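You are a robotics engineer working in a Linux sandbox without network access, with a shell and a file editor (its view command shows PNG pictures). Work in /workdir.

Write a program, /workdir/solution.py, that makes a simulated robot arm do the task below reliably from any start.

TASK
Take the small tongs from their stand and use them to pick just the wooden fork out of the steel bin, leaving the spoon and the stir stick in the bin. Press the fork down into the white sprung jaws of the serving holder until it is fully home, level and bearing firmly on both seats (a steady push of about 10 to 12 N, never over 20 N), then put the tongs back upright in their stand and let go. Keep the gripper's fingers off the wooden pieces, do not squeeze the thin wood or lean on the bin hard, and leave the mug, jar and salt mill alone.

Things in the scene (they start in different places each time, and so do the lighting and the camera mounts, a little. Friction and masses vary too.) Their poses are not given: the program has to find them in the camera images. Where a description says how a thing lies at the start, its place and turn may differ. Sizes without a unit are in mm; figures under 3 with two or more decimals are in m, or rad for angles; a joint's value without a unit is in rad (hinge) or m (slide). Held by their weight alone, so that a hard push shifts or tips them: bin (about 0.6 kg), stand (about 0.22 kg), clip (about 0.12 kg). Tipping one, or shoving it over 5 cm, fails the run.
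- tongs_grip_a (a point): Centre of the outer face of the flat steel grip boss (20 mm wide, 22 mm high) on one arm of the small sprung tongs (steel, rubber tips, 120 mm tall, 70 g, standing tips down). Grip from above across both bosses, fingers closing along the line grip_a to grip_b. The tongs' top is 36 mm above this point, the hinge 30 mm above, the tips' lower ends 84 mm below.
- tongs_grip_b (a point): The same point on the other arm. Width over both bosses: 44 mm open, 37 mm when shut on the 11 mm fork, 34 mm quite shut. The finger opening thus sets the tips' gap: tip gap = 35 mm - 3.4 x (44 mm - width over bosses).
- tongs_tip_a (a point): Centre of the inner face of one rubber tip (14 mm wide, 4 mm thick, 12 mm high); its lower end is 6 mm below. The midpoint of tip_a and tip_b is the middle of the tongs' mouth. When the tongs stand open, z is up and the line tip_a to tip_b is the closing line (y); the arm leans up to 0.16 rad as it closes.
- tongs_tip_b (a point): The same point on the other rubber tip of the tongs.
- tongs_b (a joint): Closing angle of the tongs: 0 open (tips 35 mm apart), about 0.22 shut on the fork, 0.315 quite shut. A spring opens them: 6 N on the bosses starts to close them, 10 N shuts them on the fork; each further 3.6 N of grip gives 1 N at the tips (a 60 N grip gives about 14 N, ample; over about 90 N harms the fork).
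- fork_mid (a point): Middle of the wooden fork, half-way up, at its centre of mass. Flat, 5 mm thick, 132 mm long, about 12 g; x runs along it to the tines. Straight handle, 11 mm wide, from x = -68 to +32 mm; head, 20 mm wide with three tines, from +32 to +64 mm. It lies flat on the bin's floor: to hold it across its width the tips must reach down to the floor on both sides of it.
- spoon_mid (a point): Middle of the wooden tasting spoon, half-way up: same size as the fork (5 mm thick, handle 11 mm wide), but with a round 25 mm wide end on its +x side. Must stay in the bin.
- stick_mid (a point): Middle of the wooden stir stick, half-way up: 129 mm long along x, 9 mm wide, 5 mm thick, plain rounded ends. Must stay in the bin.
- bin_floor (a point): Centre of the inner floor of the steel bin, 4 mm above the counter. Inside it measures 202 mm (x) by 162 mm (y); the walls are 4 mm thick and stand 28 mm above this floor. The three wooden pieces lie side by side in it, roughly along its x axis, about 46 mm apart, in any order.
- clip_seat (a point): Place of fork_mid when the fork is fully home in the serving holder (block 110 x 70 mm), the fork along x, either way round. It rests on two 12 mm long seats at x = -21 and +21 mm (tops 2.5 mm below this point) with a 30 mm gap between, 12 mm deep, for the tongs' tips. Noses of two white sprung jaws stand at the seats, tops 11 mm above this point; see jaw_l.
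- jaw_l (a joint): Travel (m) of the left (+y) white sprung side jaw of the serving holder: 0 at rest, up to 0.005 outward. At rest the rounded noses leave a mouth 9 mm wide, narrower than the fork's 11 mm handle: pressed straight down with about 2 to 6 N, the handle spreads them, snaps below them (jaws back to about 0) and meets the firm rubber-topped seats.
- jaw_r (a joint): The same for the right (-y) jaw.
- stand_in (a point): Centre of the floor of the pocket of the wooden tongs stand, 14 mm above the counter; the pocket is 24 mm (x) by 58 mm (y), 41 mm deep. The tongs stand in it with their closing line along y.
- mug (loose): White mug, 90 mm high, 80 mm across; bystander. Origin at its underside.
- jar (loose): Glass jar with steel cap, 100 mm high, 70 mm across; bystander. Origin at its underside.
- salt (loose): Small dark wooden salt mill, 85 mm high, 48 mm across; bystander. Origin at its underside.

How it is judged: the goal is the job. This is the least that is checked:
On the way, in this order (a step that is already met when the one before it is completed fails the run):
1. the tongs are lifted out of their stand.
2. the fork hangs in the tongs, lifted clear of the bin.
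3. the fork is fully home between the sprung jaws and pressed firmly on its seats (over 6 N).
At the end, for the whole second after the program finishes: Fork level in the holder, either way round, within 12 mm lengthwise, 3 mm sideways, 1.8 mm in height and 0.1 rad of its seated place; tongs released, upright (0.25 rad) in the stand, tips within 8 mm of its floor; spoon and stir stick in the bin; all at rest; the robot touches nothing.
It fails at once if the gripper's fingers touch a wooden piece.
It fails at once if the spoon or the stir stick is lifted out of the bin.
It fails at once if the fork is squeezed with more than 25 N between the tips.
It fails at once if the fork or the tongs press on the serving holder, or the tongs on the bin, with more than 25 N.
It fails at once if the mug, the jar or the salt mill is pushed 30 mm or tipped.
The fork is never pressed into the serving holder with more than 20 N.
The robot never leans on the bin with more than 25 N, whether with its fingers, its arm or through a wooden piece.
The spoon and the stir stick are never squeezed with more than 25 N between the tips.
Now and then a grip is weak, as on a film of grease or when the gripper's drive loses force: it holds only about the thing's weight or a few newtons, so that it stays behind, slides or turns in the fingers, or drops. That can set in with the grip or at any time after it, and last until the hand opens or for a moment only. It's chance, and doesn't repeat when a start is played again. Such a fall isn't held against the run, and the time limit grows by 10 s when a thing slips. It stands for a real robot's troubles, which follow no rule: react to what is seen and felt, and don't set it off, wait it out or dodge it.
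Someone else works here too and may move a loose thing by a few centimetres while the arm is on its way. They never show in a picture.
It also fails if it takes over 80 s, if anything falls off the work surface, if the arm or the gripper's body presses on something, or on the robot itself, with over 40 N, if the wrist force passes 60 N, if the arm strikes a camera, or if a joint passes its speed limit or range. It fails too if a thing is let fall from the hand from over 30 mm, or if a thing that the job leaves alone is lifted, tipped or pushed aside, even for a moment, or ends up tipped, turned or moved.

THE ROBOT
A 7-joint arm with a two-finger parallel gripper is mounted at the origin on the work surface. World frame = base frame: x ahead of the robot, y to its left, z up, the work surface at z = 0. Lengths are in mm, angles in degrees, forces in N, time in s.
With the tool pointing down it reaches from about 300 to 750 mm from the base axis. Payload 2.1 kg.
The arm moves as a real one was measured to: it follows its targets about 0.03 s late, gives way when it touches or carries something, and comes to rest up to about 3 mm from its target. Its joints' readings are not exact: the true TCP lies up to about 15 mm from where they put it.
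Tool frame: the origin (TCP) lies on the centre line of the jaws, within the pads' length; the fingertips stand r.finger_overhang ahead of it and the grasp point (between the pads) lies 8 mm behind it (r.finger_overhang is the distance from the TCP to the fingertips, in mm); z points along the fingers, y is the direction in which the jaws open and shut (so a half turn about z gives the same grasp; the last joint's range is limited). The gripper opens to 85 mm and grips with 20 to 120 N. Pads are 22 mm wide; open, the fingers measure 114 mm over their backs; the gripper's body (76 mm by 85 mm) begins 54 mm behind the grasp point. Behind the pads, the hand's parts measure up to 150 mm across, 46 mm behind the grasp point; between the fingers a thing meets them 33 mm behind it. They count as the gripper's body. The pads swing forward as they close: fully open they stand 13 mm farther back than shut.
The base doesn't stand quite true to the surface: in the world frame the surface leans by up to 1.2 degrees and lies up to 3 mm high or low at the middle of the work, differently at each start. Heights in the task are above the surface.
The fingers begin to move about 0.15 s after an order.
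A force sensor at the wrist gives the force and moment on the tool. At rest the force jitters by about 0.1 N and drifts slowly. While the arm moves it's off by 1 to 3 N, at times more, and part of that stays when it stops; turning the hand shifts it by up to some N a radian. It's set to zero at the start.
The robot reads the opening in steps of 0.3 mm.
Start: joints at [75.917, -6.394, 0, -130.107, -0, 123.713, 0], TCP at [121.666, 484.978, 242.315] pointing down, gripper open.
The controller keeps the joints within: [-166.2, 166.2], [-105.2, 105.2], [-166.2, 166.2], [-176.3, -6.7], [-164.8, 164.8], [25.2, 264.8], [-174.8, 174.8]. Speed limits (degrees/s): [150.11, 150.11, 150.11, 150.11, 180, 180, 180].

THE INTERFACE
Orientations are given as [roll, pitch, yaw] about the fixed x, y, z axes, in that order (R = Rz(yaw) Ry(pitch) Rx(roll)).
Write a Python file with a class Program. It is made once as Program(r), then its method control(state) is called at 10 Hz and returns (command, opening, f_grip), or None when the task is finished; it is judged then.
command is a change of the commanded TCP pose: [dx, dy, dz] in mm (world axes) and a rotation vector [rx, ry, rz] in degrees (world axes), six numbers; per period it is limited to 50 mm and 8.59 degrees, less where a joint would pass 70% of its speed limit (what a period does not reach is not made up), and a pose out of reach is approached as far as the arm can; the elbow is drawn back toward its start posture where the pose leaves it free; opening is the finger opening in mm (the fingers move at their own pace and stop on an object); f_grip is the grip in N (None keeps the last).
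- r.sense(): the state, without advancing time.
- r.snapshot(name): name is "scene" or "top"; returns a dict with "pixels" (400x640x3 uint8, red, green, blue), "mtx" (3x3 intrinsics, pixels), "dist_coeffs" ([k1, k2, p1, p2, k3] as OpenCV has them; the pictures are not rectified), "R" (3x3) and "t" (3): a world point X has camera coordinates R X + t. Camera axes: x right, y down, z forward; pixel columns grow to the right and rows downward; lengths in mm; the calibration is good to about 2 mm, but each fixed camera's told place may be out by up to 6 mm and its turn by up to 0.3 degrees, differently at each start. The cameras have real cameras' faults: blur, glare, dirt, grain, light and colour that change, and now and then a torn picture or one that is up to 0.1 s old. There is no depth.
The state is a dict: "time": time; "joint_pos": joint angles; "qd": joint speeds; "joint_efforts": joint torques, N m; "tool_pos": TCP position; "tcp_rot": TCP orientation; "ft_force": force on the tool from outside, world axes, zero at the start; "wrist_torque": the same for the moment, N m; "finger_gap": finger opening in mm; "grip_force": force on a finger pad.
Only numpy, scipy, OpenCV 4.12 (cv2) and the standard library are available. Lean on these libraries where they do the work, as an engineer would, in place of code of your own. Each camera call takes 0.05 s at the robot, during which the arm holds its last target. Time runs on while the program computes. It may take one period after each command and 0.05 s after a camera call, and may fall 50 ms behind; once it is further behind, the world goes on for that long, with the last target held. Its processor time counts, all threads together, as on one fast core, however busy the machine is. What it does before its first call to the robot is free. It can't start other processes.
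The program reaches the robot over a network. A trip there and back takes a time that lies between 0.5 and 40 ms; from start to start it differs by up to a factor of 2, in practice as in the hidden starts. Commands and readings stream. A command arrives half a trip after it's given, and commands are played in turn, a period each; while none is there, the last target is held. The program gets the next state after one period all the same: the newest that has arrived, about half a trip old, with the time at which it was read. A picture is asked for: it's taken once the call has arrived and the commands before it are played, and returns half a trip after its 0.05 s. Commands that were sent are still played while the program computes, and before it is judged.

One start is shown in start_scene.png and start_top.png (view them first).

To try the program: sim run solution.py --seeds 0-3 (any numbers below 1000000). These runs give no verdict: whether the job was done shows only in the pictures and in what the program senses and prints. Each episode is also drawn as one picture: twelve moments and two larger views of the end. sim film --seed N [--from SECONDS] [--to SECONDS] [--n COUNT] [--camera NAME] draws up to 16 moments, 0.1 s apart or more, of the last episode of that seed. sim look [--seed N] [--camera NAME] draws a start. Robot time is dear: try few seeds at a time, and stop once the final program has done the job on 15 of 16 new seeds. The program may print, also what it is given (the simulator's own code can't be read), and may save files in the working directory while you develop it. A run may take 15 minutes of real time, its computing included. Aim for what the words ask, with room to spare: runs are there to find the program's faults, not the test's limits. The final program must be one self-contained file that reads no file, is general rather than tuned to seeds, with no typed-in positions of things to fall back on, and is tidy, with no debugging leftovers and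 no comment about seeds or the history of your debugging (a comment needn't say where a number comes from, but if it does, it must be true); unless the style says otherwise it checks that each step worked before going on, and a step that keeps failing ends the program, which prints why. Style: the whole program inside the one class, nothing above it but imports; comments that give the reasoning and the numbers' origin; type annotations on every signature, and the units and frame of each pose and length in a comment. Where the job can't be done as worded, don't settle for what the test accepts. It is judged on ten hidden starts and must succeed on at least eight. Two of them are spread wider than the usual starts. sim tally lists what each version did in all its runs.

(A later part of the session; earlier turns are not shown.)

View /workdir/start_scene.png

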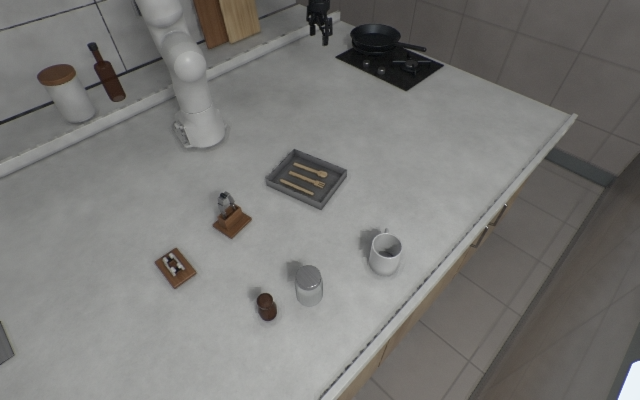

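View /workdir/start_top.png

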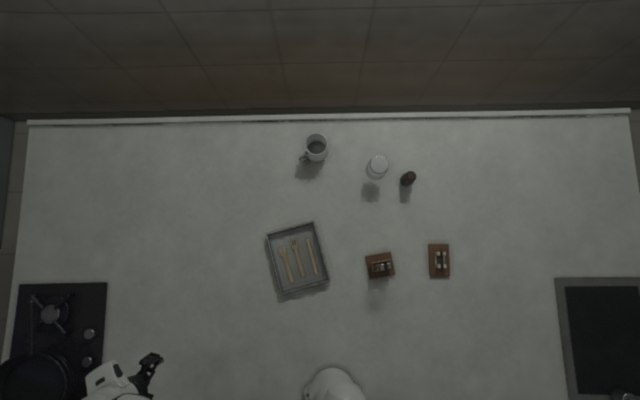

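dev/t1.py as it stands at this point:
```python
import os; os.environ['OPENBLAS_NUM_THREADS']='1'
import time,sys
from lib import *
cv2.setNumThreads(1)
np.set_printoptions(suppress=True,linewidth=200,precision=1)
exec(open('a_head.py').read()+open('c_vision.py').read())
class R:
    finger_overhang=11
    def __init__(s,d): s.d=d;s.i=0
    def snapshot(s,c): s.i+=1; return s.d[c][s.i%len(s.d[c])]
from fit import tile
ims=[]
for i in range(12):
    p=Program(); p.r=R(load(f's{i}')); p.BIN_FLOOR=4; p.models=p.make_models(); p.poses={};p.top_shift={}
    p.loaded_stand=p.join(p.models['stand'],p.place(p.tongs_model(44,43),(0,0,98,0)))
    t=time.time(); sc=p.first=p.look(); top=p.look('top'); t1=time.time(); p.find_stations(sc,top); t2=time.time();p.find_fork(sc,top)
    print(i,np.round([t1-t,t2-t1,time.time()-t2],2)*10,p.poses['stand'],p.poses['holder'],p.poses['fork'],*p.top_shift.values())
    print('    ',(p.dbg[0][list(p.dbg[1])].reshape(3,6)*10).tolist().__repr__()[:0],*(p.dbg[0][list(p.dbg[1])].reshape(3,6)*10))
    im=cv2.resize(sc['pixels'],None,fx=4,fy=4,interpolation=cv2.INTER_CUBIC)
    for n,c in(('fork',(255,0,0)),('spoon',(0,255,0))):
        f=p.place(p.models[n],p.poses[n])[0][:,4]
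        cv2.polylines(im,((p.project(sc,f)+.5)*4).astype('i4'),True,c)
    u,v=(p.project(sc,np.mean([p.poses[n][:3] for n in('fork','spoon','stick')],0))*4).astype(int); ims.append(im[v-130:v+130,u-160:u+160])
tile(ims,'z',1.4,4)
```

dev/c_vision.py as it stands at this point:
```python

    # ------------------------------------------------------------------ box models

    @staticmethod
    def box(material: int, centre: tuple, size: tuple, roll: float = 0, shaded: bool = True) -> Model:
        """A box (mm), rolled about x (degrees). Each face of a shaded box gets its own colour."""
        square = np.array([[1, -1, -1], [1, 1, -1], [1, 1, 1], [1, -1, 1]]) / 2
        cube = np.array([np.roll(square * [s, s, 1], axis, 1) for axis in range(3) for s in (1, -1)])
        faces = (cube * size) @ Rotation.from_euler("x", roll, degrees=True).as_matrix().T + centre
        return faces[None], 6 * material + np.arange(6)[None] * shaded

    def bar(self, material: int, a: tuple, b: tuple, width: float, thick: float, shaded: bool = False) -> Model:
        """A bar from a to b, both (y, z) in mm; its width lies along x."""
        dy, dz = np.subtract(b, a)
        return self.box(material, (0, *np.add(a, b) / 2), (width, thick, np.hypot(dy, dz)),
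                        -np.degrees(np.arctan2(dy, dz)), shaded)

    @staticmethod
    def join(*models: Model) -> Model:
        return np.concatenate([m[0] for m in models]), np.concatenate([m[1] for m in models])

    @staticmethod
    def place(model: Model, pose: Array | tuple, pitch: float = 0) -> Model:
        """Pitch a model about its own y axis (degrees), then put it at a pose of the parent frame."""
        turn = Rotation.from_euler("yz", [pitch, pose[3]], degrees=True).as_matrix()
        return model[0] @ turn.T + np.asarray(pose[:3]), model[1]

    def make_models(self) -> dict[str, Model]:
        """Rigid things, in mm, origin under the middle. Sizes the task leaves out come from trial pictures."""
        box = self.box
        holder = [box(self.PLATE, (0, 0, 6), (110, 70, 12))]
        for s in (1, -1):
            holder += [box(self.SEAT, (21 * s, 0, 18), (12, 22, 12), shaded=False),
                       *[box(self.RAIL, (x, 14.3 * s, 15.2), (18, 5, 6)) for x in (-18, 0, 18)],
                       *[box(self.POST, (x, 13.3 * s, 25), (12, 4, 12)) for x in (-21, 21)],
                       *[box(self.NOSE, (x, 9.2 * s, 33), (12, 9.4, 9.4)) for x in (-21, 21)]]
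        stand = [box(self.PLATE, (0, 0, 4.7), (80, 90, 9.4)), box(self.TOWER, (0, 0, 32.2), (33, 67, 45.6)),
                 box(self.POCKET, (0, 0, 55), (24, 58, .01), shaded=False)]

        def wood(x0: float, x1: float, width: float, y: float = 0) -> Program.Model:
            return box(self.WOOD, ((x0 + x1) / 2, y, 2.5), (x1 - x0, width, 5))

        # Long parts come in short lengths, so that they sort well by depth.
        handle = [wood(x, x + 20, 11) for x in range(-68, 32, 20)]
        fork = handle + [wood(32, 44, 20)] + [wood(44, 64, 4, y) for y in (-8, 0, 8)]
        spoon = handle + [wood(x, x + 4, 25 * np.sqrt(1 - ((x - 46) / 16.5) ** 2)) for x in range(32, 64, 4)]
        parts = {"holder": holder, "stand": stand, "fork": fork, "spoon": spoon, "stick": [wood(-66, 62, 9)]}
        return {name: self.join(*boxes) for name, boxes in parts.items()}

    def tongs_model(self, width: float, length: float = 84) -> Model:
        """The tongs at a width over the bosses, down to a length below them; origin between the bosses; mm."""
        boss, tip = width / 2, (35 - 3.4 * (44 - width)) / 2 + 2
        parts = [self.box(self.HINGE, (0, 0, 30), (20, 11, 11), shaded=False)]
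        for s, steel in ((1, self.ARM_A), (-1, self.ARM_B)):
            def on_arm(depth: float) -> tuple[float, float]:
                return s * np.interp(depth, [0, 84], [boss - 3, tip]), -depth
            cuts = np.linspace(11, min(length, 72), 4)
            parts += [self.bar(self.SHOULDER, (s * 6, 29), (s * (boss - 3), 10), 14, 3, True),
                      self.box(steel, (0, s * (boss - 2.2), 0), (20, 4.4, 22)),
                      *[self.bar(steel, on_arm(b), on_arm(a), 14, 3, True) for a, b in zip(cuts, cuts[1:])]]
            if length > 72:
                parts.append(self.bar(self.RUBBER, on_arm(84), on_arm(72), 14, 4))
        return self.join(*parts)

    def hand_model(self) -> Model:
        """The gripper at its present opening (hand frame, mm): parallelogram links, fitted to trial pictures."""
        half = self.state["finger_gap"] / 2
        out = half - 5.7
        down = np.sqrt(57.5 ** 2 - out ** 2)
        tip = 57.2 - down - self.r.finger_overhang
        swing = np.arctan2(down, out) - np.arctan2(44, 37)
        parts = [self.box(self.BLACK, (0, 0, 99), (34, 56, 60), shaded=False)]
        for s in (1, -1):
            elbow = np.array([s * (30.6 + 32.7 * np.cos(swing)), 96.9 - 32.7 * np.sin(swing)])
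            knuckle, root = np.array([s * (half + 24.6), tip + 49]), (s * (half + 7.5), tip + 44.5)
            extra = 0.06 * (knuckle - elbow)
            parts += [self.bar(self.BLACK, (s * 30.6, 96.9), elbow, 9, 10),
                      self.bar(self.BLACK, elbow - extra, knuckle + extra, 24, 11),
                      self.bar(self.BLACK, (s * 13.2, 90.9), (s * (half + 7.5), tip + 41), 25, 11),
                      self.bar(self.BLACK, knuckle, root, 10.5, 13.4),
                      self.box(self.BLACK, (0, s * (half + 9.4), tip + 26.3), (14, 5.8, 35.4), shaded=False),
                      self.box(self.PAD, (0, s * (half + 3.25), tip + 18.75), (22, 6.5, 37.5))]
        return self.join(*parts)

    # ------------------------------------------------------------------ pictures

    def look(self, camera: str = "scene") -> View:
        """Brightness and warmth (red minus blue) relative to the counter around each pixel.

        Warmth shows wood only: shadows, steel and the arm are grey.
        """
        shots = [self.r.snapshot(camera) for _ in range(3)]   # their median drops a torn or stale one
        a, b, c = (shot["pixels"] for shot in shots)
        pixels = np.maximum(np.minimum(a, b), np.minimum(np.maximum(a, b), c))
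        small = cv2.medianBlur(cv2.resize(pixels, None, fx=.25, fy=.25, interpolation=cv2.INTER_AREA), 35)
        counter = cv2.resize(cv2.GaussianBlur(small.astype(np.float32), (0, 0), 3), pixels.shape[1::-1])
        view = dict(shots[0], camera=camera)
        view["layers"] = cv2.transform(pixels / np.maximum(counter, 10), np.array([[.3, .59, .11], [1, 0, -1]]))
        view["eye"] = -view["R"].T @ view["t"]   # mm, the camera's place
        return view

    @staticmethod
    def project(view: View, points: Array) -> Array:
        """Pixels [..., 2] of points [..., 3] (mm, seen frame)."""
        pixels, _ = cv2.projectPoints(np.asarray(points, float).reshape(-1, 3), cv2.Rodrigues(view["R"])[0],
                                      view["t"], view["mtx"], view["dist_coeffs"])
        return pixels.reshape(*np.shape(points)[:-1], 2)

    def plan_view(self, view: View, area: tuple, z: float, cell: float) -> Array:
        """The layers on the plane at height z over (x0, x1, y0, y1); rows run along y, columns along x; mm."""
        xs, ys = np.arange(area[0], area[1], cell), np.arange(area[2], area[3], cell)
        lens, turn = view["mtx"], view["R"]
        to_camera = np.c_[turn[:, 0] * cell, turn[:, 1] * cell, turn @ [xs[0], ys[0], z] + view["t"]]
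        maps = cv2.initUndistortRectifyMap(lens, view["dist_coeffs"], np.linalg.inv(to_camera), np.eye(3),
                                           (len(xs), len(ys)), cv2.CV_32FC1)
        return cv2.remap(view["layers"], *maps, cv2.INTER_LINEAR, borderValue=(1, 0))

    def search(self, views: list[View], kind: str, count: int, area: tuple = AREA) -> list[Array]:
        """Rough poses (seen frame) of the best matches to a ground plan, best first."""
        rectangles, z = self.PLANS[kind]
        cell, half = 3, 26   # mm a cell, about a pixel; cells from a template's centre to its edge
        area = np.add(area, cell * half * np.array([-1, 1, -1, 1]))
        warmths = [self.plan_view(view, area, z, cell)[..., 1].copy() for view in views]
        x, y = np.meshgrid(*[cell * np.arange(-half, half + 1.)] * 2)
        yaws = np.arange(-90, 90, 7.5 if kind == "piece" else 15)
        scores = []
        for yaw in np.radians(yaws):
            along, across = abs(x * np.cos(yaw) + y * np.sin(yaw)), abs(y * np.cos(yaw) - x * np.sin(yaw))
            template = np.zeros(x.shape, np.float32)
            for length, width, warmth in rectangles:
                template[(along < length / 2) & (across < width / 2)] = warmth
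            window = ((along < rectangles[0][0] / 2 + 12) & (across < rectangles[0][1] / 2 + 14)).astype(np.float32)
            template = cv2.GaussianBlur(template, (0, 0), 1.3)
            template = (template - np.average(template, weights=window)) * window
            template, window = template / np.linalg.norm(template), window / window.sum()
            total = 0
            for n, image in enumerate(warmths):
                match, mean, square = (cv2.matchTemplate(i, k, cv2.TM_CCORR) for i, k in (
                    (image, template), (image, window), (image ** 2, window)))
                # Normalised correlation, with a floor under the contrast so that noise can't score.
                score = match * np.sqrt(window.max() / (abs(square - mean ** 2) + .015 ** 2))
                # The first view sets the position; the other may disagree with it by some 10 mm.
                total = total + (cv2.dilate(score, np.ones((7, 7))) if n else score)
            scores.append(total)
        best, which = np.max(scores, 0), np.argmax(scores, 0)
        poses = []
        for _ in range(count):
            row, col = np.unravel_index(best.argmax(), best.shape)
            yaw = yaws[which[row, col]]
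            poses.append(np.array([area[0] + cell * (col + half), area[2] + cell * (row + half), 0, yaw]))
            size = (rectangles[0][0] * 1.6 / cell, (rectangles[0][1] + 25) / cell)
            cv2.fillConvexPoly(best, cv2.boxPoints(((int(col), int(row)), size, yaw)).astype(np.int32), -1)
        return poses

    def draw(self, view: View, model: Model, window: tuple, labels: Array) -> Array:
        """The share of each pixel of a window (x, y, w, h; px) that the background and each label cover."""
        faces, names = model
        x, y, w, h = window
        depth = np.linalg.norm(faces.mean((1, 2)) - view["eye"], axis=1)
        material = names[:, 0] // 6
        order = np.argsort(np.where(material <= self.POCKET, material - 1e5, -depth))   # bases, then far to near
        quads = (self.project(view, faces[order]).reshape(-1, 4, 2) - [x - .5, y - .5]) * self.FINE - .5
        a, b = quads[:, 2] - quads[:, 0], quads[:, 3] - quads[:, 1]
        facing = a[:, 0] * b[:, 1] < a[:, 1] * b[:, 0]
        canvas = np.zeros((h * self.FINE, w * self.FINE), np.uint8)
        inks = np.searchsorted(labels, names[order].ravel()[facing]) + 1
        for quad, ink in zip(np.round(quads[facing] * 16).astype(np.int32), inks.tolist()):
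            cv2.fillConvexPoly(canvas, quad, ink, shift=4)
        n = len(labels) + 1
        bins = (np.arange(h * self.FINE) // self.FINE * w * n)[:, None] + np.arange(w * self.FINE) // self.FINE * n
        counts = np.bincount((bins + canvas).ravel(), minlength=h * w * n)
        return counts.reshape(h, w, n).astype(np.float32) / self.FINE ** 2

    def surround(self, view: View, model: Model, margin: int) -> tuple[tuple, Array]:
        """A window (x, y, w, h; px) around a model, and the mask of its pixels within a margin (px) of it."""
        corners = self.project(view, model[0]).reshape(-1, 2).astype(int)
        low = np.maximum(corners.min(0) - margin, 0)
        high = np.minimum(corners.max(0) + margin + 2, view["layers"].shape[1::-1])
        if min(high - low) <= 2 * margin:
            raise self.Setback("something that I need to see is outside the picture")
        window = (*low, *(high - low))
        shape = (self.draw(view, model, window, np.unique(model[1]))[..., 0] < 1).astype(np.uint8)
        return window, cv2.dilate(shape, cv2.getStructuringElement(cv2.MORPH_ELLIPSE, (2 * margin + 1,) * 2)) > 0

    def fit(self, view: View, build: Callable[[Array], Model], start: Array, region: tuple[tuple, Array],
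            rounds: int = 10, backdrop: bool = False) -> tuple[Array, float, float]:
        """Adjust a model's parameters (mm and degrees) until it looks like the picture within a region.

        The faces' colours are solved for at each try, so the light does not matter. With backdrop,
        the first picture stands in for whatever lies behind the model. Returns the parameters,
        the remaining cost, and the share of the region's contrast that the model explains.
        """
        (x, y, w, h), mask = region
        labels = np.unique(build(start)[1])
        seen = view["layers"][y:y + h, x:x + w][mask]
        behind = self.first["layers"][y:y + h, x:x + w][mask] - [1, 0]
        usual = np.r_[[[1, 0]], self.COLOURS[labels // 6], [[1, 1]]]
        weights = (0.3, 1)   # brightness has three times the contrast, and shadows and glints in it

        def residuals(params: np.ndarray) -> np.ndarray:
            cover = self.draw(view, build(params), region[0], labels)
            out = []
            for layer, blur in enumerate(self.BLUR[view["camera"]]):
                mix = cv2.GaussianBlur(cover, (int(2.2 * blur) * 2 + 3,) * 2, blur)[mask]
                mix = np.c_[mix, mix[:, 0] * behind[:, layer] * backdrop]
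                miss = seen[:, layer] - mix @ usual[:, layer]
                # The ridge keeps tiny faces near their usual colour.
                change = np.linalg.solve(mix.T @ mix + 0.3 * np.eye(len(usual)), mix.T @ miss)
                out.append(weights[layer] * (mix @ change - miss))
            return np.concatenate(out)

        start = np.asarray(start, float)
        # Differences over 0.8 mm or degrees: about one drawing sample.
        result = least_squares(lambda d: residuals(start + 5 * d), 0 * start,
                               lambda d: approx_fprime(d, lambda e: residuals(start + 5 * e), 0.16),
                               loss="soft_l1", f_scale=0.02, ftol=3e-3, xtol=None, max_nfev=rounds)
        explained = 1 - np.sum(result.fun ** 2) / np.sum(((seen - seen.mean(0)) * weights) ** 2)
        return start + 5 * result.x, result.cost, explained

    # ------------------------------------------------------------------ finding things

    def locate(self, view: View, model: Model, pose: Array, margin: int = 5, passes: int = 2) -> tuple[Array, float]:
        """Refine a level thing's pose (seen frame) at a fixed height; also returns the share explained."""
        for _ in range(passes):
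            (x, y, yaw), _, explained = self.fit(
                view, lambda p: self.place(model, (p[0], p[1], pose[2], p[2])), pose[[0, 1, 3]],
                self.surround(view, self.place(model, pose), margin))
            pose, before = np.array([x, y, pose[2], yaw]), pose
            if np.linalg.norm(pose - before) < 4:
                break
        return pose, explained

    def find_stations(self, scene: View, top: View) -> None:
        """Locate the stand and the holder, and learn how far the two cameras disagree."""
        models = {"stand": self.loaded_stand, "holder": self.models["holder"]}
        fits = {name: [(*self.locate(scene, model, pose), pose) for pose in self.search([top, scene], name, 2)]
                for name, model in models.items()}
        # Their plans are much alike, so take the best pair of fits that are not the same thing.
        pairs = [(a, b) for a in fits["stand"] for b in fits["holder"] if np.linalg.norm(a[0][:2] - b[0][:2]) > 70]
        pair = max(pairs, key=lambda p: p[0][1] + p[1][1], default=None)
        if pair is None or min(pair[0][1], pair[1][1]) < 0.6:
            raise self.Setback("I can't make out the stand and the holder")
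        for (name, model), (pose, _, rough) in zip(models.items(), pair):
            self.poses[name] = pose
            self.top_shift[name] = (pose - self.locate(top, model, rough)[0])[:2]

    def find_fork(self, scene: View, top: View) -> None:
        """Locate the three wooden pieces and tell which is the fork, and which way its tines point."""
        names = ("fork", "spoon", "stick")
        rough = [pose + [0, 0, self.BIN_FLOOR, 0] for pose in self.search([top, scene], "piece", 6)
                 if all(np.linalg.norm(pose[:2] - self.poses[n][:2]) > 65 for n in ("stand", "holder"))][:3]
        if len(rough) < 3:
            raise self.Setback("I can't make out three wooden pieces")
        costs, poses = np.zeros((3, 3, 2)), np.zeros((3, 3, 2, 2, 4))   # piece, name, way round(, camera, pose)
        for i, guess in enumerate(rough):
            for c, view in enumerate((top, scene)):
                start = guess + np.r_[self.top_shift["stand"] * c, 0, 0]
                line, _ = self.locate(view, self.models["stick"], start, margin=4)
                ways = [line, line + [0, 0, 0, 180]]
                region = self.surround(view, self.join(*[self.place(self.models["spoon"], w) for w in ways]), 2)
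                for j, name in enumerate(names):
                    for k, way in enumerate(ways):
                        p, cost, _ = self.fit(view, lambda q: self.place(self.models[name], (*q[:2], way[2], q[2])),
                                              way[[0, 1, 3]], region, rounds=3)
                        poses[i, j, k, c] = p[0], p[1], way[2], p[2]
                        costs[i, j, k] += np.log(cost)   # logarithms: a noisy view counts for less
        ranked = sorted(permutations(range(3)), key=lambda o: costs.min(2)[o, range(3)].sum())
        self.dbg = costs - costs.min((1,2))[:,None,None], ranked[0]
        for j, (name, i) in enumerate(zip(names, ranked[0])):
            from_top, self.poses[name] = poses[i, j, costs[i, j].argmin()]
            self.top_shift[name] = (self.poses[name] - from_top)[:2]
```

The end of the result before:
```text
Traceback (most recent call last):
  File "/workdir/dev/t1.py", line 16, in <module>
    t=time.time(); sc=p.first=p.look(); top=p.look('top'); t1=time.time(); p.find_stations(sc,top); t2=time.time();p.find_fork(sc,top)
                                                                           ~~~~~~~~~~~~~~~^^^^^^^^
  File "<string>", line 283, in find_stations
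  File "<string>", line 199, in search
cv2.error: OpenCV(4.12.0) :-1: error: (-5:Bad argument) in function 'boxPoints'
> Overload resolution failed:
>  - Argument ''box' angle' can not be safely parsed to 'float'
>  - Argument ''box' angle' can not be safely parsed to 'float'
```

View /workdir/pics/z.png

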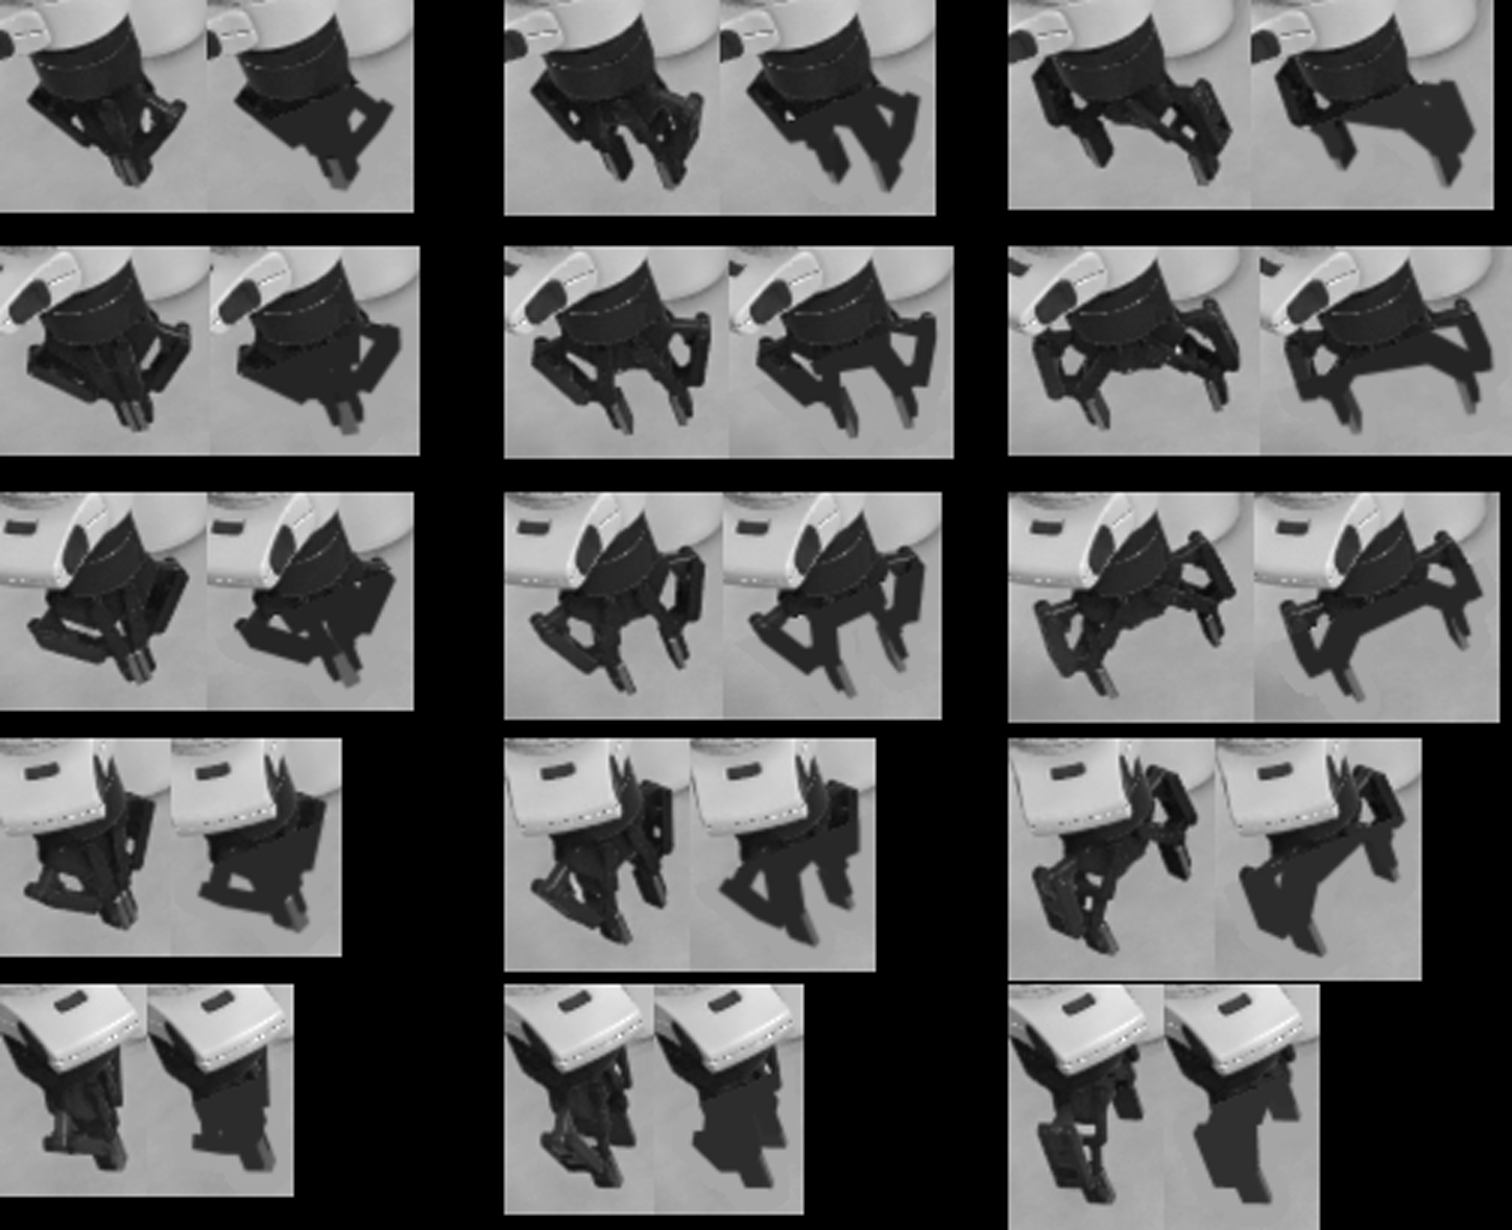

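```bash
cd /workdir/dev; sed -i 's/yaw = yaws\[which\[row, col\]\]/yaw = float(yaws[which[row, col]])/' c_vision.py; python3 t1.py
```

```text
0 [0.2 8.7 8. ] [445.9  51.5   0.  -19.2] [444.4 -98.4   0.    9. ] [501.  290.1   4.  -13.6] [-6.   3.4] [-3.9  1.2] [-11.7   5. ] [-9.3  4.4] [-12.1   5.1]
      [ 0.  10.9  5.5 12.3  4.8  5.3] [ 3.8 13.2  0.  14.   9.6 10. ] [3.4 5.1 7.  6.4 0.  0.2]
1 [0.2 9.2 8.5] [494.8  15.    0.   -9.4] [ 532.8 -195.2    0.    21. ] [548.6 347.6   4.   13.3] [ 9.  -7.8] [10.2 -8.7] [ 7.5 -7.6] [ 7.5 -8.3] [ 8.7 -7.4]
      [ 0.  17.3  7.4 19.1  8.9  9.2] [ 4.3 20.2  0.  22.  13.8 13.9] [ 9.4 12.1 13.8 14.8  0.   0. ]
2 [0.1 7.8 9. ] [482.5 -29.4   0.   -5.2] [ 515.2 -230.2    0.   -17.8] [491.4 208.5   4.  -20.2] [-6.1  0.7] [-2.   0.4] [-11.1   4.6] [-9.8  3.8] [-11.7   4.6]
      [ 0.  21.  12.1 24.4 11.9 12.1] [ 9.1 27.9  0.  30.2 20.7 20.8] [ 8.3  8.1 12.3 11.1  0.   0.3]
3 [0.2 7.1 8.5] [ 614.3 -116.7    0.   -16.6] [ 621.7 -333.6    0.   -21.7] [626.8  44.7   4.   -1.1] [2.4 1.7] [5.1 3.5] [1.4 1.1] [1.5 1. ] [ 1.7 -0.1]
      [ 0.  23.9 15.4 27.6 13.6 13.6] [ 5.7 24.1  0.  27.2 17.8 17.7] [ 8.2  8.3 13.3 13.   0.   0.5]
4 [0.1 8.8 7.9] [ 454.6 -112.5    0.     7. ] [ 427.7 -299.     0.    -6.9] [513.  192.    4.  -19.2] [-7.7  1.6] [-9.8  0.1] [-7.1  3.5] [-7.5  3.6] [-8.3  3.8]
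      [ 0.  26.5 12.7 28.9 16.3 16.5] [ 9.2 27.8  0.  29.7 21.4 21.7] [14.1 15.8 19.5 20.9  0.   0.2]
5 [0.1 5.7 8.5] [512.2 -23.1   0.    3.3] [ 556.6 -262.3    0.    17.8] [557.1 239.8   4.  -13.3] [ 1.3 -3.8] [ 7.3 -6. ] [-8.3 -0.4] [-7.7  1.1] [-4.1 -3.6]
      [ 0.   8.7  4.8 10.6  4.5  4.7] [ 2.5 11.3  0.  12.8  8.3  8.2] [ 5.7  5.7 10.7  8.4  0.   0. ]
6 [0.1 7.7 8.4] [549.8 -23.9   0.    5.2] [ 588.6 -286.3    0.   -16.1] [627.9 176.8   4.    4.4] [-2.5  1.4] [-1.7  0.5] [-3.4  4.1] [-3.3  1.7] [-5.2  2.4]
      [ 0.  15.4  6.2 18.4  9.   9.4] [ 4.6 16.9  0.  19.4 11.7 12.5] [10.3  9.9 16.  15.3  0.   0. ]
7 [ 0.1  7.7 12.7] [574.2 -97.2   0.  -13.3] [ 575.5 -294.3    0.     0.7] [619.6 110.7   4.  165.4] [-2.5  3.8] [2.2 0.9] [-3.2  6.1] [-2.5  7.3] [-2.9  6.4]
      [23.4  0.  26.5 10.7 14.5 14.7] [ 7.1 23.2  0.  25.9 17.4 17.6] [18.4 15.9 24.4 21.9  0.   1. ]
8 [ 0.2 10.   5.7] [528.   29.2   0.   17.1] [ 505.3 -190.1    0.     4.9] [545.8 296.5   4.    8.5] [10.6 -3.3] [11.1 -1.3] [11.3 -5.2] [ 9.7 -3.4] [ 9.1 -6.6]
      [ 0.  20.5  8.9 22.6  9.6  9.7] [ 1.8 15.3  0.  17.1  9.8  9.8] [19.9 19.5 26.  24.2  0.1  0. ]
9 [0.1 8.8 8.5] [586.9 -82.3   0.   -9.5] [ 612.9 -256.2    0.    19.2] [640.1 201.9   4.   15.7] [-7.6 -1. ] [-7.1 -1.1] [-10.9  -0.5] [-10.4  -2.2] [-9.9 -4.5]
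      [ 0.  11.5  4.  13.7  6.1  6.1] [ 4.  20.5  0.  23.2 14.1 14.2] [ 7.6 11.1 13.9 15.6  0.   0.3]
10 [0.1 7.5 8.4] [466.8  18.2   0.   15.4] [ 490.2 -202.7    0.     7.7] [570.2 215.7   4.   -7.6] [3.3 3.8] [6.2 1.8] [2.8 5.8] [4.6 4.8] [2.6 7.4]
      [ 0.  18.1  7.7 20.8  9.8 10.7] [ 4.4 21.6  0.  24.2 15.  15.1] [ 9.9 12.2 14.9 15.6  0.   0.1]
11 [0.1 8.1 8.1] [581.3 -73.4   0.  -11.6] [ 545.6 -251.8    0.   -16.6] [575.1 115.2   4.  -21.1] [ 3.6 -9.9] [ 5.5 -7.3] [  8.  -12.2] [ 4.  -9.3] [  9.3 -11. ]
      [ 0.  11.7  9.6 14.9  4.9  5.1] [ 1.9 17.1  0.  19.3 10.8 11. ] [14.2 10.1 20.5 16.6  0.   1. ]
```

```bash
cd /workdir/dev; sed -i '/self.dbg/d' c_vision.py; cat > b_init.py <<'E'

    # Heights above the counter, mm.
    BIN_FLOOR = 4
    BOSS = 98         # of the standing tongs' bosses: pocket floor 14 + 84
    SEAT_TOP = 24     # block 12 (from trial pictures) + seats 12
    NOSE_TOUCH = 35.5  # of the fork's underside when its edges meet the round noses, whose tops are at 37.5
    CARRY = 215       # of the TCP in transit: the tongs' tips then pass 30 mm over the jar

    GRIP = 60         # N; 14 N at the tips
    AJAR = 42.7       # mm over the bosses: tips 30 mm apart, with the spring still holding the tongs in the hand
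    PRESS = 11        # N

    def __init__(self, r: Any) -> None:
        cv2.setNumThreads(1)
        self.r = r
        self.models = self.make_models()
        self.loaded_stand = self.join(self.models["stand"], self.place(self.tongs_model(44, 43), (0, 0, self.BOSS, 0)))
        self.poses: dict[str, np.ndarray] = {}       # seen frame
        self.top_shift: dict[str, np.ndarray] = {}   # mm: a thing's x, y by the scene camera less by the top one
        self.bias = np.zeros(3)                      # mm: robot frame less seen frame, where the hand is now
        self.held = np.zeros(3)
        self.opening = 85.0                          # mm, as ordered
        self.state = r.sense()
        self.job = self.run()

    def control(self, state: dict[str, Any]) -> tuple[Array, float, float] | None:
        self.state = state
        try:
            return next(self.job), self.opening, self.GRIP
        except StopIteration:
            return None
E
cat > d_job.py <<'E'

    def hand_pose(self) -> Array:
        """The TCP's pose in the seen frame."""
        return np.r_[self.state["tool_pos"] - self.bias, self.state["tcp_rot"][2]]

    def find_hand(self, view: View) -> None:
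        """Set the bias in x and y so that the hand stands where the picture shows it."""
        hand, pose = self.hand_model(), self.hand_pose()

        def region(at: np.ndarray) -> tuple[tuple, np.ndarray]:
            # Higher than 80 mm the wrist hides the gripper.
            (x, y, w, h), mask = self.surround(view, self.place(hand, at), 3)
            low, high = self.project(view, np.array([at[:3], at[:3] + [0, 0, 80]]))
            return (x, y, w, h), mask & ((np.dstack(np.meshgrid(x + np.arange(w), y + np.arange(h))) - high) @ (low - high) > 0)

        (x, y, w, h), mask = region(pose)
        reach = 14   # px, about 40 mm
        shape = self.draw(view, self.place(hand, pose), (x, y, w, h), np.unique(hand[1]))[..., 0].copy()
        padded = np.pad(np.minimum(view["layers"][..., 0], .8), reach, mode="edge").astype(np.float32)
        match = cv2.matchTemplate(padded[y:y + h + 2 * reach, x:x + w + 2 * reach], shape, cv2.TM_CCOEFF_NORMED,
                                  mask=mask.astype(np.uint8))
        shift = np.subtract(cv2.minMaxLoc(np.nan_to_num(match, posinf=0))[3], reach)
        pose[:2] += np.linalg.solve(approx_fprime(pose[:2], lambda p: self.project(view, np.r_[p, pose[2]]), 1), shift)
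        pose[:2], _, explained = self.fit(view, lambda p: self.place(hand, (*p, *pose[2:])), pose[:2], region(pose))
        self.note('hand', self.state["tool_pos"] - pose[:3], explained)
        if explained < 0.5:
            raise self.Setback("I can't make out my hand")
        self.bias = self.state["tool_pos"] - pose[:3]

    def set_height(self, z: float) -> None:
        """A touch has shown the TCP to be at height z (mm, seen frame): slide the bias along the line of sight."""
        ray = self.hand_pose()[:3] - self.first["eye"]
        self.note('height', z - self.hand_pose()[2])
        self.bias = self.bias - ray * (z - self.hand_pose()[2]) / ray[2]

    def held_tongs(self, held: Array) -> Model:
        tongs = self.place(self.tongs_model(self.state["finger_gap"]), (held[0], 0, held[1], 0), held[2])
        return self.place(tongs, self.hand_pose())

    def check_tongs(self, view):
        hand = self.place(self.hand_model(), self.hand_pose())
        region = self.surround(view, self.held_tongs(self.held), 3)
        p, _, e = self.fit(view, lambda p: self.join(hand, self.held_tongs([0, *p])), self.held[1:], region, backdrop=True)
        self.note('tongs', p, e)

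    def track(self, view: View, name: str, model: Model) -> float:
        """Find the stand or the holder again, as someone may have moved it. Returns how far it has gone (mm)."""
        old = self.poses[name]
        pose, explained = self.locate(view, model, old)
        if explained < 0.8 or np.linalg.norm(pose - old) > 3:
            rough = self.search([view], name, 1, np.repeat(old[:2], 2) + [-70, 70, -70, 70])[0]
            pose, explained = max((pose, explained), self.locate(view, model, rough, passes=3), key=lambda f: f[1])
        self.note('track', name, pose - old, explained)
        if explained < 0.6:
            raise self.Setback(f"I can't make out the {name}")
        self.poses[name] = pose
        return float(np.linalg.norm(pose[:2] - old[:2]))

    def free_spot(self, top: View) -> Array:
        """x, y (mm, seen frame) of bare counter 110 mm from the stand, if possible on the robot's side."""
        centre = self.poses["stand"][:2]
        best = []
        for turn in np.radians(np.arange(-90, 91, 15)):
            heading = np.arctan2(centre[1], centre[0]) + turn
            spot = centre - 110 * np.array([np.cos(heading), np.sin(heading)])
            patch = self.plan_view(top, np.repeat(spot - self.top_shift["stand"], 2) + [-50, 50, -65, 65], 10, 3)
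            clutter = abs(patch - cv2.GaussianBlur(patch, (0, 0), 3)).mean((0, 1)) @ [1, 5]
            best.append((clutter + 0.01 * abs(turn) + (np.linalg.norm(spot) < 300), *spot))
        return np.array(min(best)[1:])

    def note(self, *a): pass

    # ------------------------------------------------------------------ moving

    def step(self, command: Array) -> Steps:
        yield command

    def wait(self, periods: int) -> Steps:
        for _ in range(periods):
            yield from self.step(np.zeros(6))

    def move(self, goal: Array | tuple, speed: float = 300, within: float = np.inf) -> Steps:
        """Go straight to a pose (seen frame), tool down, at a mean speed (mm/s); then trim until within some mm."""
        down = Rotation.from_euler("xyz", [180, 0, goal[3]], degrees=True)
        for _ in range(3):
            now = Rotation.from_euler("xyz", self.state["tcp_rot"], degrees=True)
            change = np.r_[goal[:3] - self.hand_pose()[:3], (down * now.inv()).as_rotvec(degrees=True)]
            periods = int(max(10 * np.linalg.norm(change[:3]) / speed + 2, np.linalg.norm(change[3:]) / 4))
            for share in np.diff(-np.cos(np.linspace(0, np.pi, periods + 1)) / 2):
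                yield from self.step(change * share)
            yield from self.wait(2)
            if np.linalg.norm(goal[:3] - self.hand_pose()[:3]) < within:
                return

    def rise(self, z: float, speed: float = 200) -> Steps:
        """Go straight up or down to TCP height z (mm, seen frame)."""
        x, y, _, yaw = self.hand_pose()
        yield from self.move((x, y, z, yaw), speed)

    def creep(self, xy: Array, dz: float) -> Steps:
        """One period of slow travel dz (mm) in height, while steering out the arm's drift from x, y (seen frame)."""
        yield from self.step(np.r_[np.clip(0.3 * (xy - self.hand_pose()[:2]), -.3, .3), dz, 0, 0, 0])

    def touch(self, xy: Array, lowest: float, speed: float, force: float) -> Steps:
        """Sink at x, y until the upward force has grown by some N. False if TCP height lowest comes first.

        Seen frame, mm; speed in mm/s. Sets tare, the reading (N) without contact.
        """
        recent = [self.state["ft_force"][2]] * 3
        while self.hand_pose()[2] > lowest:
            yield from self.creep(xy, -speed / 10)
            self.tare = np.median(recent[-8:])
            if self.state["ft_force"][2] - self.tare > force:
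                yield from self.wait(1)
                return True
            recent.append(self.state["ft_force"][2])
        return False

    def fingers(self, opening: float) -> Steps:
        """Order an opening (mm) and wait until the fingers stand still."""
        self.opening = opening
        yield from self.wait(3)
        for _ in range(15):
            before = self.state["finger_gap"]
            yield from self.wait(1)
            if abs(self.state["finger_gap"] - before) < 0.2:
                break
        self.note('fingers', opening, self.state["finger_gap"], self.state["grip_force"])

    @staticmethod
    def nearest_yaw(yaw: float, to: float = 0) -> float:
        return to + (yaw - to + 90) % 180 - 90

    @staticmethod
    def along(pose: Array, distance: float) -> Array:
        """x, y (mm) of the point at a distance along a pose's own x axis."""
        return pose[:2] + distance * np.array([np.cos(np.radians(pose[3])), np.sin(np.radians(pose[3]))])

    # ------------------------------------------------------------------ the job

    def feel_counter(self, top: View) -> Steps:
        """Touch the counter beside the stand with shut fingers, which fixes the height there."""
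        self.opening = 0
        spot, yaw = self.free_spot(top), self.nearest_yaw(self.poses["stand"][3])
        yield from self.move((*spot, 190, yaw), 400)
        if self.track(self.look(), "stand", self.loaded_stand) > 10:
            pass
        yield from self.move((*spot, self.r.finger_overhang + 27, yaw), 200)
        yield from self.wait(1)
        if not (yield from self.touch(spot, -20, 15, 3)):
            raise self.GiveUp("I felt no counter")
        self.bias[2] = self.state["tool_pos"][2] - self.r.finger_overhang
        self.note('counter', self.bias)
        yield from self.rise(170)

    def take_tongs(self) -> Steps:
        self.opening = 80
        for _ in range(4):
            stand = self.poses["stand"]
            yield from self.move((*stand[:2], 165, self.nearest_yaw(stand[3])))
            view = self.look()
            self.find_hand(view)
            if self.track(view, "stand", self.loaded_stand) < 5:
                break
        stand = self.poses["stand"]
        yaw = self.nearest_yaw(stand[3])
        yield from self.move((*stand[:2], 150, yaw))
        yield from self.move((*stand[:2], self.BOSS, yaw), 100, within=1)
        yield from self.fingers(44)
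        yield from self.fingers(20)
        self.stand_bias = self.bias.copy()
        yield from self.rise(self.CARRY, 150)
        self.note('lifted', self.state["finger_gap"], self.state["grip_force"])
        if not 32 < self.state["finger_gap"] < 36:
            raise self.Setback("the tongs stayed behind")

    def pick_fork(self) -> Steps:
        fork = self.poses["fork"]
        yaw = self.nearest_yaw(fork[3])
        floor = self.BIN_FLOOR + 84
        yield from self.move((*self.along(fork, -3), self.CARRY, yaw))
        yield from self.move((*self.along(fork, -3), floor + 50, yaw), 200)
        self.opening = self.AJAR
        yield from self.wait(3)
        view = self.look()
        self.find_hand(view)
        self.check_tongs(view)
        self.note('fork', *(lambda f: (f[0] - fork, f[1]))(self.locate(view, self.models["fork"], fork, 3)))
        xy = self.along(fork, -3)
        yield from self.move((*xy, floor + 15, yaw), 100)
        yield from self.wait(1)
        if not (yield from self.touch(xy, floor - 15, 9, 1.5)):
            raise self.Setback("no floor")
        self.set_height(floor)
        yield from self.rise(floor + 2)
        yield from self.move((*xy, floor + 2, yaw), 50)
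        view = self.look()
        self.find_hand(view)
        self.check_tongs(view)
        yield from self.touch(xy, floor - 5, 5, 1.2)
        self.set_height(floor)
        yield from self.step(np.r_[0, 0, 1.2, 0, 0, 0])
        yield from self.fingers(20)
        yield from self.rise(self.CARRY, 150)
        self.note('lifted', self.state["finger_gap"], self.state["grip_force"])
        self.fork_turn = fork[3] - yaw

    def see_fork_and_holder(self, view):
        hand = self.join(self.place(self.hand_model(), self.hand_pose()), self.held_tongs(self.held))
        at = self.hand_pose()
        fork = np.r_[0, 0, at[2] - 84 - .5, at[3] + self.fork_turn]
        fork[:2] = self.along(np.r_[at[:3], fork[3]], 3)
        def things(p):
            return self.join(self.place(self.models["fork"], (p[0], p[1], fork[2], p[2])),
                             self.place(self.models["holder"], (p[3], p[4], 0, p[5])))
        start = np.r_[fork[[0, 1, 3]], self.poses["holder"][[0, 1, 3]]]
        p, _, e = self.fit(view, lambda p: self.join(things(p), hand), start, self.surround(view, things(start), 4))
        self.note('both', p - start, e)
        self.poses["holder"] = np.r_[p[3:5], 0, p[5]]
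        return np.r_[p[:2], fork[2], p[2]]

    def aim(self, fork):
        holder, hand = self.poses["holder"], self.hand_pose()
        turn = self.nearest_yaw(holder[3], fork[3]) - fork[3]
        axis = self.along(np.r_[0, 0, 0, holder[3]], 1)
        miss = holder[:2] - self.along(fork, -3)
        side = np.array([-axis[1], axis[0]])
        self.note('aim', miss @ axis, miss @ side, turn)
        return hand[:2] + miss, hand[3] + turn

    def seat_fork(self) -> Steps:
        holder = self.poses["holder"]
        yaw = self.nearest_yaw(holder[3])
        nose = self.NOSE_TOUCH + 84.5
        self.bias = self.stand_bias.copy()
        yield from self.move((*holder[:2], self.CARRY, yaw))
        self.track(self.look(), "holder", self.models["holder"])
        holder = self.poses["holder"]
        yaw = self.nearest_yaw(holder[3])
        yield from self.move((*holder[:2], nose + 20, yaw), 200)
        view = self.look()
        self.find_hand(view)
        xy, yaw = self.aim(self.see_fork_and_holder(view))
        yield from self.move((*xy, nose + 12, yaw), 100)
        if not (yield from self.touch(xy, nose - 15, 8, 1.0)):
            raise self.Setback("no holder")
        self.set_height(nose)
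        yield from self.rise(nose + 3)
        view = self.look()
        self.find_hand(view)
        xy, yaw = self.aim(self.see_fork_and_holder(view))
        yield from self.move((*xy, nose + 3, yaw), 100)
        yield from self.touch(xy, nose - 5, 6, 1.0)
        top = self.hand_pose()[2]
        steady = 0
        for _ in range(70):
            force = self.state["ft_force"][2] - self.tare
            steady = steady + 1 if abs(force - self.PRESS) < 1 else 0
            if steady >= 8:
                break
            yield from self.step(np.r_[0, 0, np.clip(0.1 * (force - self.PRESS), -.6, .6), 0, 0, 0])
        self.note('pressed', top - self.hand_pose()[2], force)
        yield from self.step(np.r_[0, 0, 1, 0, 0, 0])
        yield from self.step(np.r_[0, 0, 1, 0, 0, 0])
        yield from self.fingers(41)
        yield from self.rise(nose + 25, 80)
        self.opening = 20
        yield from self.rise(self.CARRY)

    def return_tongs(self) -> Steps:
        self.bias = self.stand_bias.copy()
        stand = self.poses["stand"]
        yaw = self.nearest_yaw(stand[3])
        yield from self.move((*stand[:2], self.CARRY - 30, yaw))
        view = self.look()
        self.find_hand(view)
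        self.check_tongs(view)
        self.track(view, "stand", self.models["stand"])
        stand = self.poses["stand"]
        yield from self.move((*stand[:2], self.BOSS + 50, yaw), 150, within=1)
        yield from self.move((*stand[:2], self.BOSS + 8, yaw), 60)
        yield from self.touch(stand[:2], self.BOSS - 10, 10, 2)
        self.note('floor', self.hand_pose())
        yield from self.step(np.r_[0, 0, 1.5, 0, 0, 0])
        yield from self.fingers(44)
        yield from self.fingers(70)
        yield from self.rise(self.CARRY)
        self.look()

    def run(self) -> Steps:
        try:
            self.first, top = self.look(), self.look("top")
            self.find_stations(self.first, top)
            self.find_fork(self.first, top)
            self.note(self.poses, self.top_shift)
            yield from self.feel_counter(top)
            yield from self.take_tongs()
            yield from self.pick_fork()
            yield from self.seat_fork()
            yield from self.return_tongs()
        except (self.Setback, self.GiveUp) as why:
            print("Stopped:", why)
            yield from self.wait(10)
E
cat > z_dbg.py <<'E'

import pickle, os
np.set_printoptions(suppress=True,linewidth=250,precision=2)
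_P=Program
class Program(_P):
    def __init__(s,r):
        s.log=[];s.views=[];s.fits=[]; super().__init__(r)
    def note(s,*a): print(f"{s.state['time']:.1f}",*[round(float(x),2) if isinstance(x,(float,np.floating)) else x for x in a])
    def look(s,camera='scene'):
        v=super().look(camera); v['n']=len(s.views); s.views.append((s.state,v,s.bias.copy(),dict(s.poses))); return v
    def fit(s,view,build,start,region,*a,**k):
        r=super().fit(view,build,start,region,*a,**k)
        if view['n']>1: s.fits.append((view['n'],build(r[0]),region,r)) 
        return r
    def control(s,st):
        try: c=super().control(st)
        except Exception: s.dump(); raise
        s.log.append((st,c))
        if c is None: s.dump()
        return c
    def dump(s):
        k=str(abs(int(s.views[0][1]['t'][0]*1000))); print('KEY',k)
        pickle.dump((s.log,[(a,{**v,'layers':v['layers'].astype('f2')},b,c) for a,v,b,c in s.views[:34]],s.fits),open(f'/workdir/data/r{k}.pkl','wb'))
E
cat > go.sh <<'E'
cd /workdir/dev; cat a_head.py b_init.py c_vision.py d_job.py > core.py; cat core.py z_dbg.py > dbg.py; cd ..
sim run dev/dbg.py --seeds $1 > data/last.txt
python3 - <<'P'
import re,os
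s=None
for l in open('/workdir/data/last.txt'):
    m=re.match(r'seed (\d+):',l)
    if m: s=m[1]; T=open(f'/workdir/data/run{s}.txt','w')
    if s: T.write(l)
    m=re.search(r'KEY (\d+)',l)
    if m: os.replace(f'/workdir/data/r{m[1]}.pkl',f'/workdir/data/run{s}.pkl')
P
cat data/last.txt
E
bash go.sh 2-3
```

```text
seed 2: ran (41.78 s, 1.1 s of it while the program computed)
  peaks (forces smoothed over 0.04 s; joint_speed as a share of its limit): {'wrist_N': 10.18, 'joint_speed': 0.49}; upsets: ['clip was moved 19 mm at 22.8 s']
  printed:
    0.0 {'stand': array([482.61, -29.21,   0.  ,  -5.33]), 'holder': array([ 515.65, -230.34,    0.  ,  -17.92]), 'fork': array([490.23, 208.96,   4.  , -20.33]), 'spoon': array([483.94, 162.57,   4.  , -19.01]), 'stick': array([515.83, 250.43,   4.  , -12.01])} {'stand': array([-5.81,  0.91]), 'holder': array([-1.26,  0.4 ]), 'fork': array([-11.99,   5.16]), 'spoon': array([-10.  ,   3.84]), 'stick': array([-12.2 ,   4.32])}
    3.4 track stand [0. 0. 0. 0.] 0.97
    6.6 counter [0.   0.   2.53]
    8.4 hand [ 8.87 -2.14  2.53] 0.87
    8.4 track stand [-0. -0.  0. -0.] 0.96
    11.1 fingers 44 44.24 5.76
    11.5 fingers 20 32.76 61.41
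    12.6 lifted 32.76 61.17
    14.7 hand [ 8.3  -1.38  2.53] 0.71
    14.7 tongs [0.66 0.8 ] 0.87
    14.7 fork [ 2.14 -1.08  0.    0.4 ] 0.93
    17.1 height -4.58
    18.0 hand [11.45 -3.94  7.11] 0.55
    18.0 tongs [-1.83  0.81] 0.83
    19.0 height -0.05
    19.5 fingers 20 35.56 60.63
    20.7 lifted 35.56 60.62
    22.5 track holder [-0. -0.  0.  0.] 0.88
    23.3 hand [ 7.54 -3.31  2.53] 0.72
    23.3 both [ 3.14 -0.29 -0.25 14.94 -8.16  0.87] 0.93
    23.3 aim 12.38 -4.93 1.32
    25.8 height 0.38
    26.2 hand [ 6.59 -2.94  2.15] 0.63
    26.2 both [ 0.28  1.32 -0.71 -0.68 -0.03  0.46] 0.9
    26.2 aim 0.07 -0.83 0.77
    31.6 pressed 11.73 10.68
    32.2 fingers 41 41.16 6.4
    34.9 hand [ 7.45 -2.55  2.53] 0.78
    34.9 tongs [1.7 0.6] 0.89
    34.9 track stand [ 0.43 -7.2   0.   -0.67] 0.97
    38.4 floor [483.28 -36.44  98.28  -5.32]
    38.9 fingers 44 43.96 2.07
    39.4 fingers 70 70.0 0.0
    KEY 456655
seed 3: ran (20.77 s, 1.07 s of it while the program computed)
  peaks (forces smoothed over 0.04 s; joint_speed as a share of its limit): {'wrist_N': 8.3, 'joint_speed': 0.55}; upsets: ['clip was moved 25 mm at 4.3 s']
  printed:
    0.0 {'stand': array([ 614.03, -116.69,    0.  ,  -15.98]), 'holder': array([ 621.71, -333.62,    0.  ,  -21.56]), 'fork': array([626.95,  44.63,   4.  ,  -1.02]), 'spoon': array([629.87,  88.96,   4.  ,   3.84]), 'stick': array([608.92, 134.46,   4.  , 190.37])} {'stand': array([2.25, 1.84]), 'holder': array([5.15, 3.61]), 'fork': array([0.72, 1.08]), 'spoon': array([-1.72,  0.89]), 'stick': array([ 1.75, -0.26])}
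    3.8 track stand [-0.16  0.05  0.    0.05] 0.85
    7.2 counter [0.   0.   1.08]
    9.0 hand [1.71 1.77 1.08] 0.61
    9.0 track stand [ 0.04 -0.07  0.   -1.17] 0.85
    11.4 fingers 44 44.24 5.89
    11.8 fingers 20 32.76 60.98
    12.9 lifted 32.76 60.77
    14.8 hand [-0.55  6.44  1.08] 0.6
    14.8 tongs [ 5.83 -0.78] 0.85
    14.8 fork [ 0.   -0.    0.   -0.02] 0.97
    17.5 height -2.06
    18.3 hand [0.79 6.35 3.14] 0.47
    Stopped: I can't make out my hand
    KEY 431362
seed 2 drawn, picture: /workdir/pics/film_19_2.png
seed 3 drawn, picture: /workdir/pics/film_19_3.png
2 run
```

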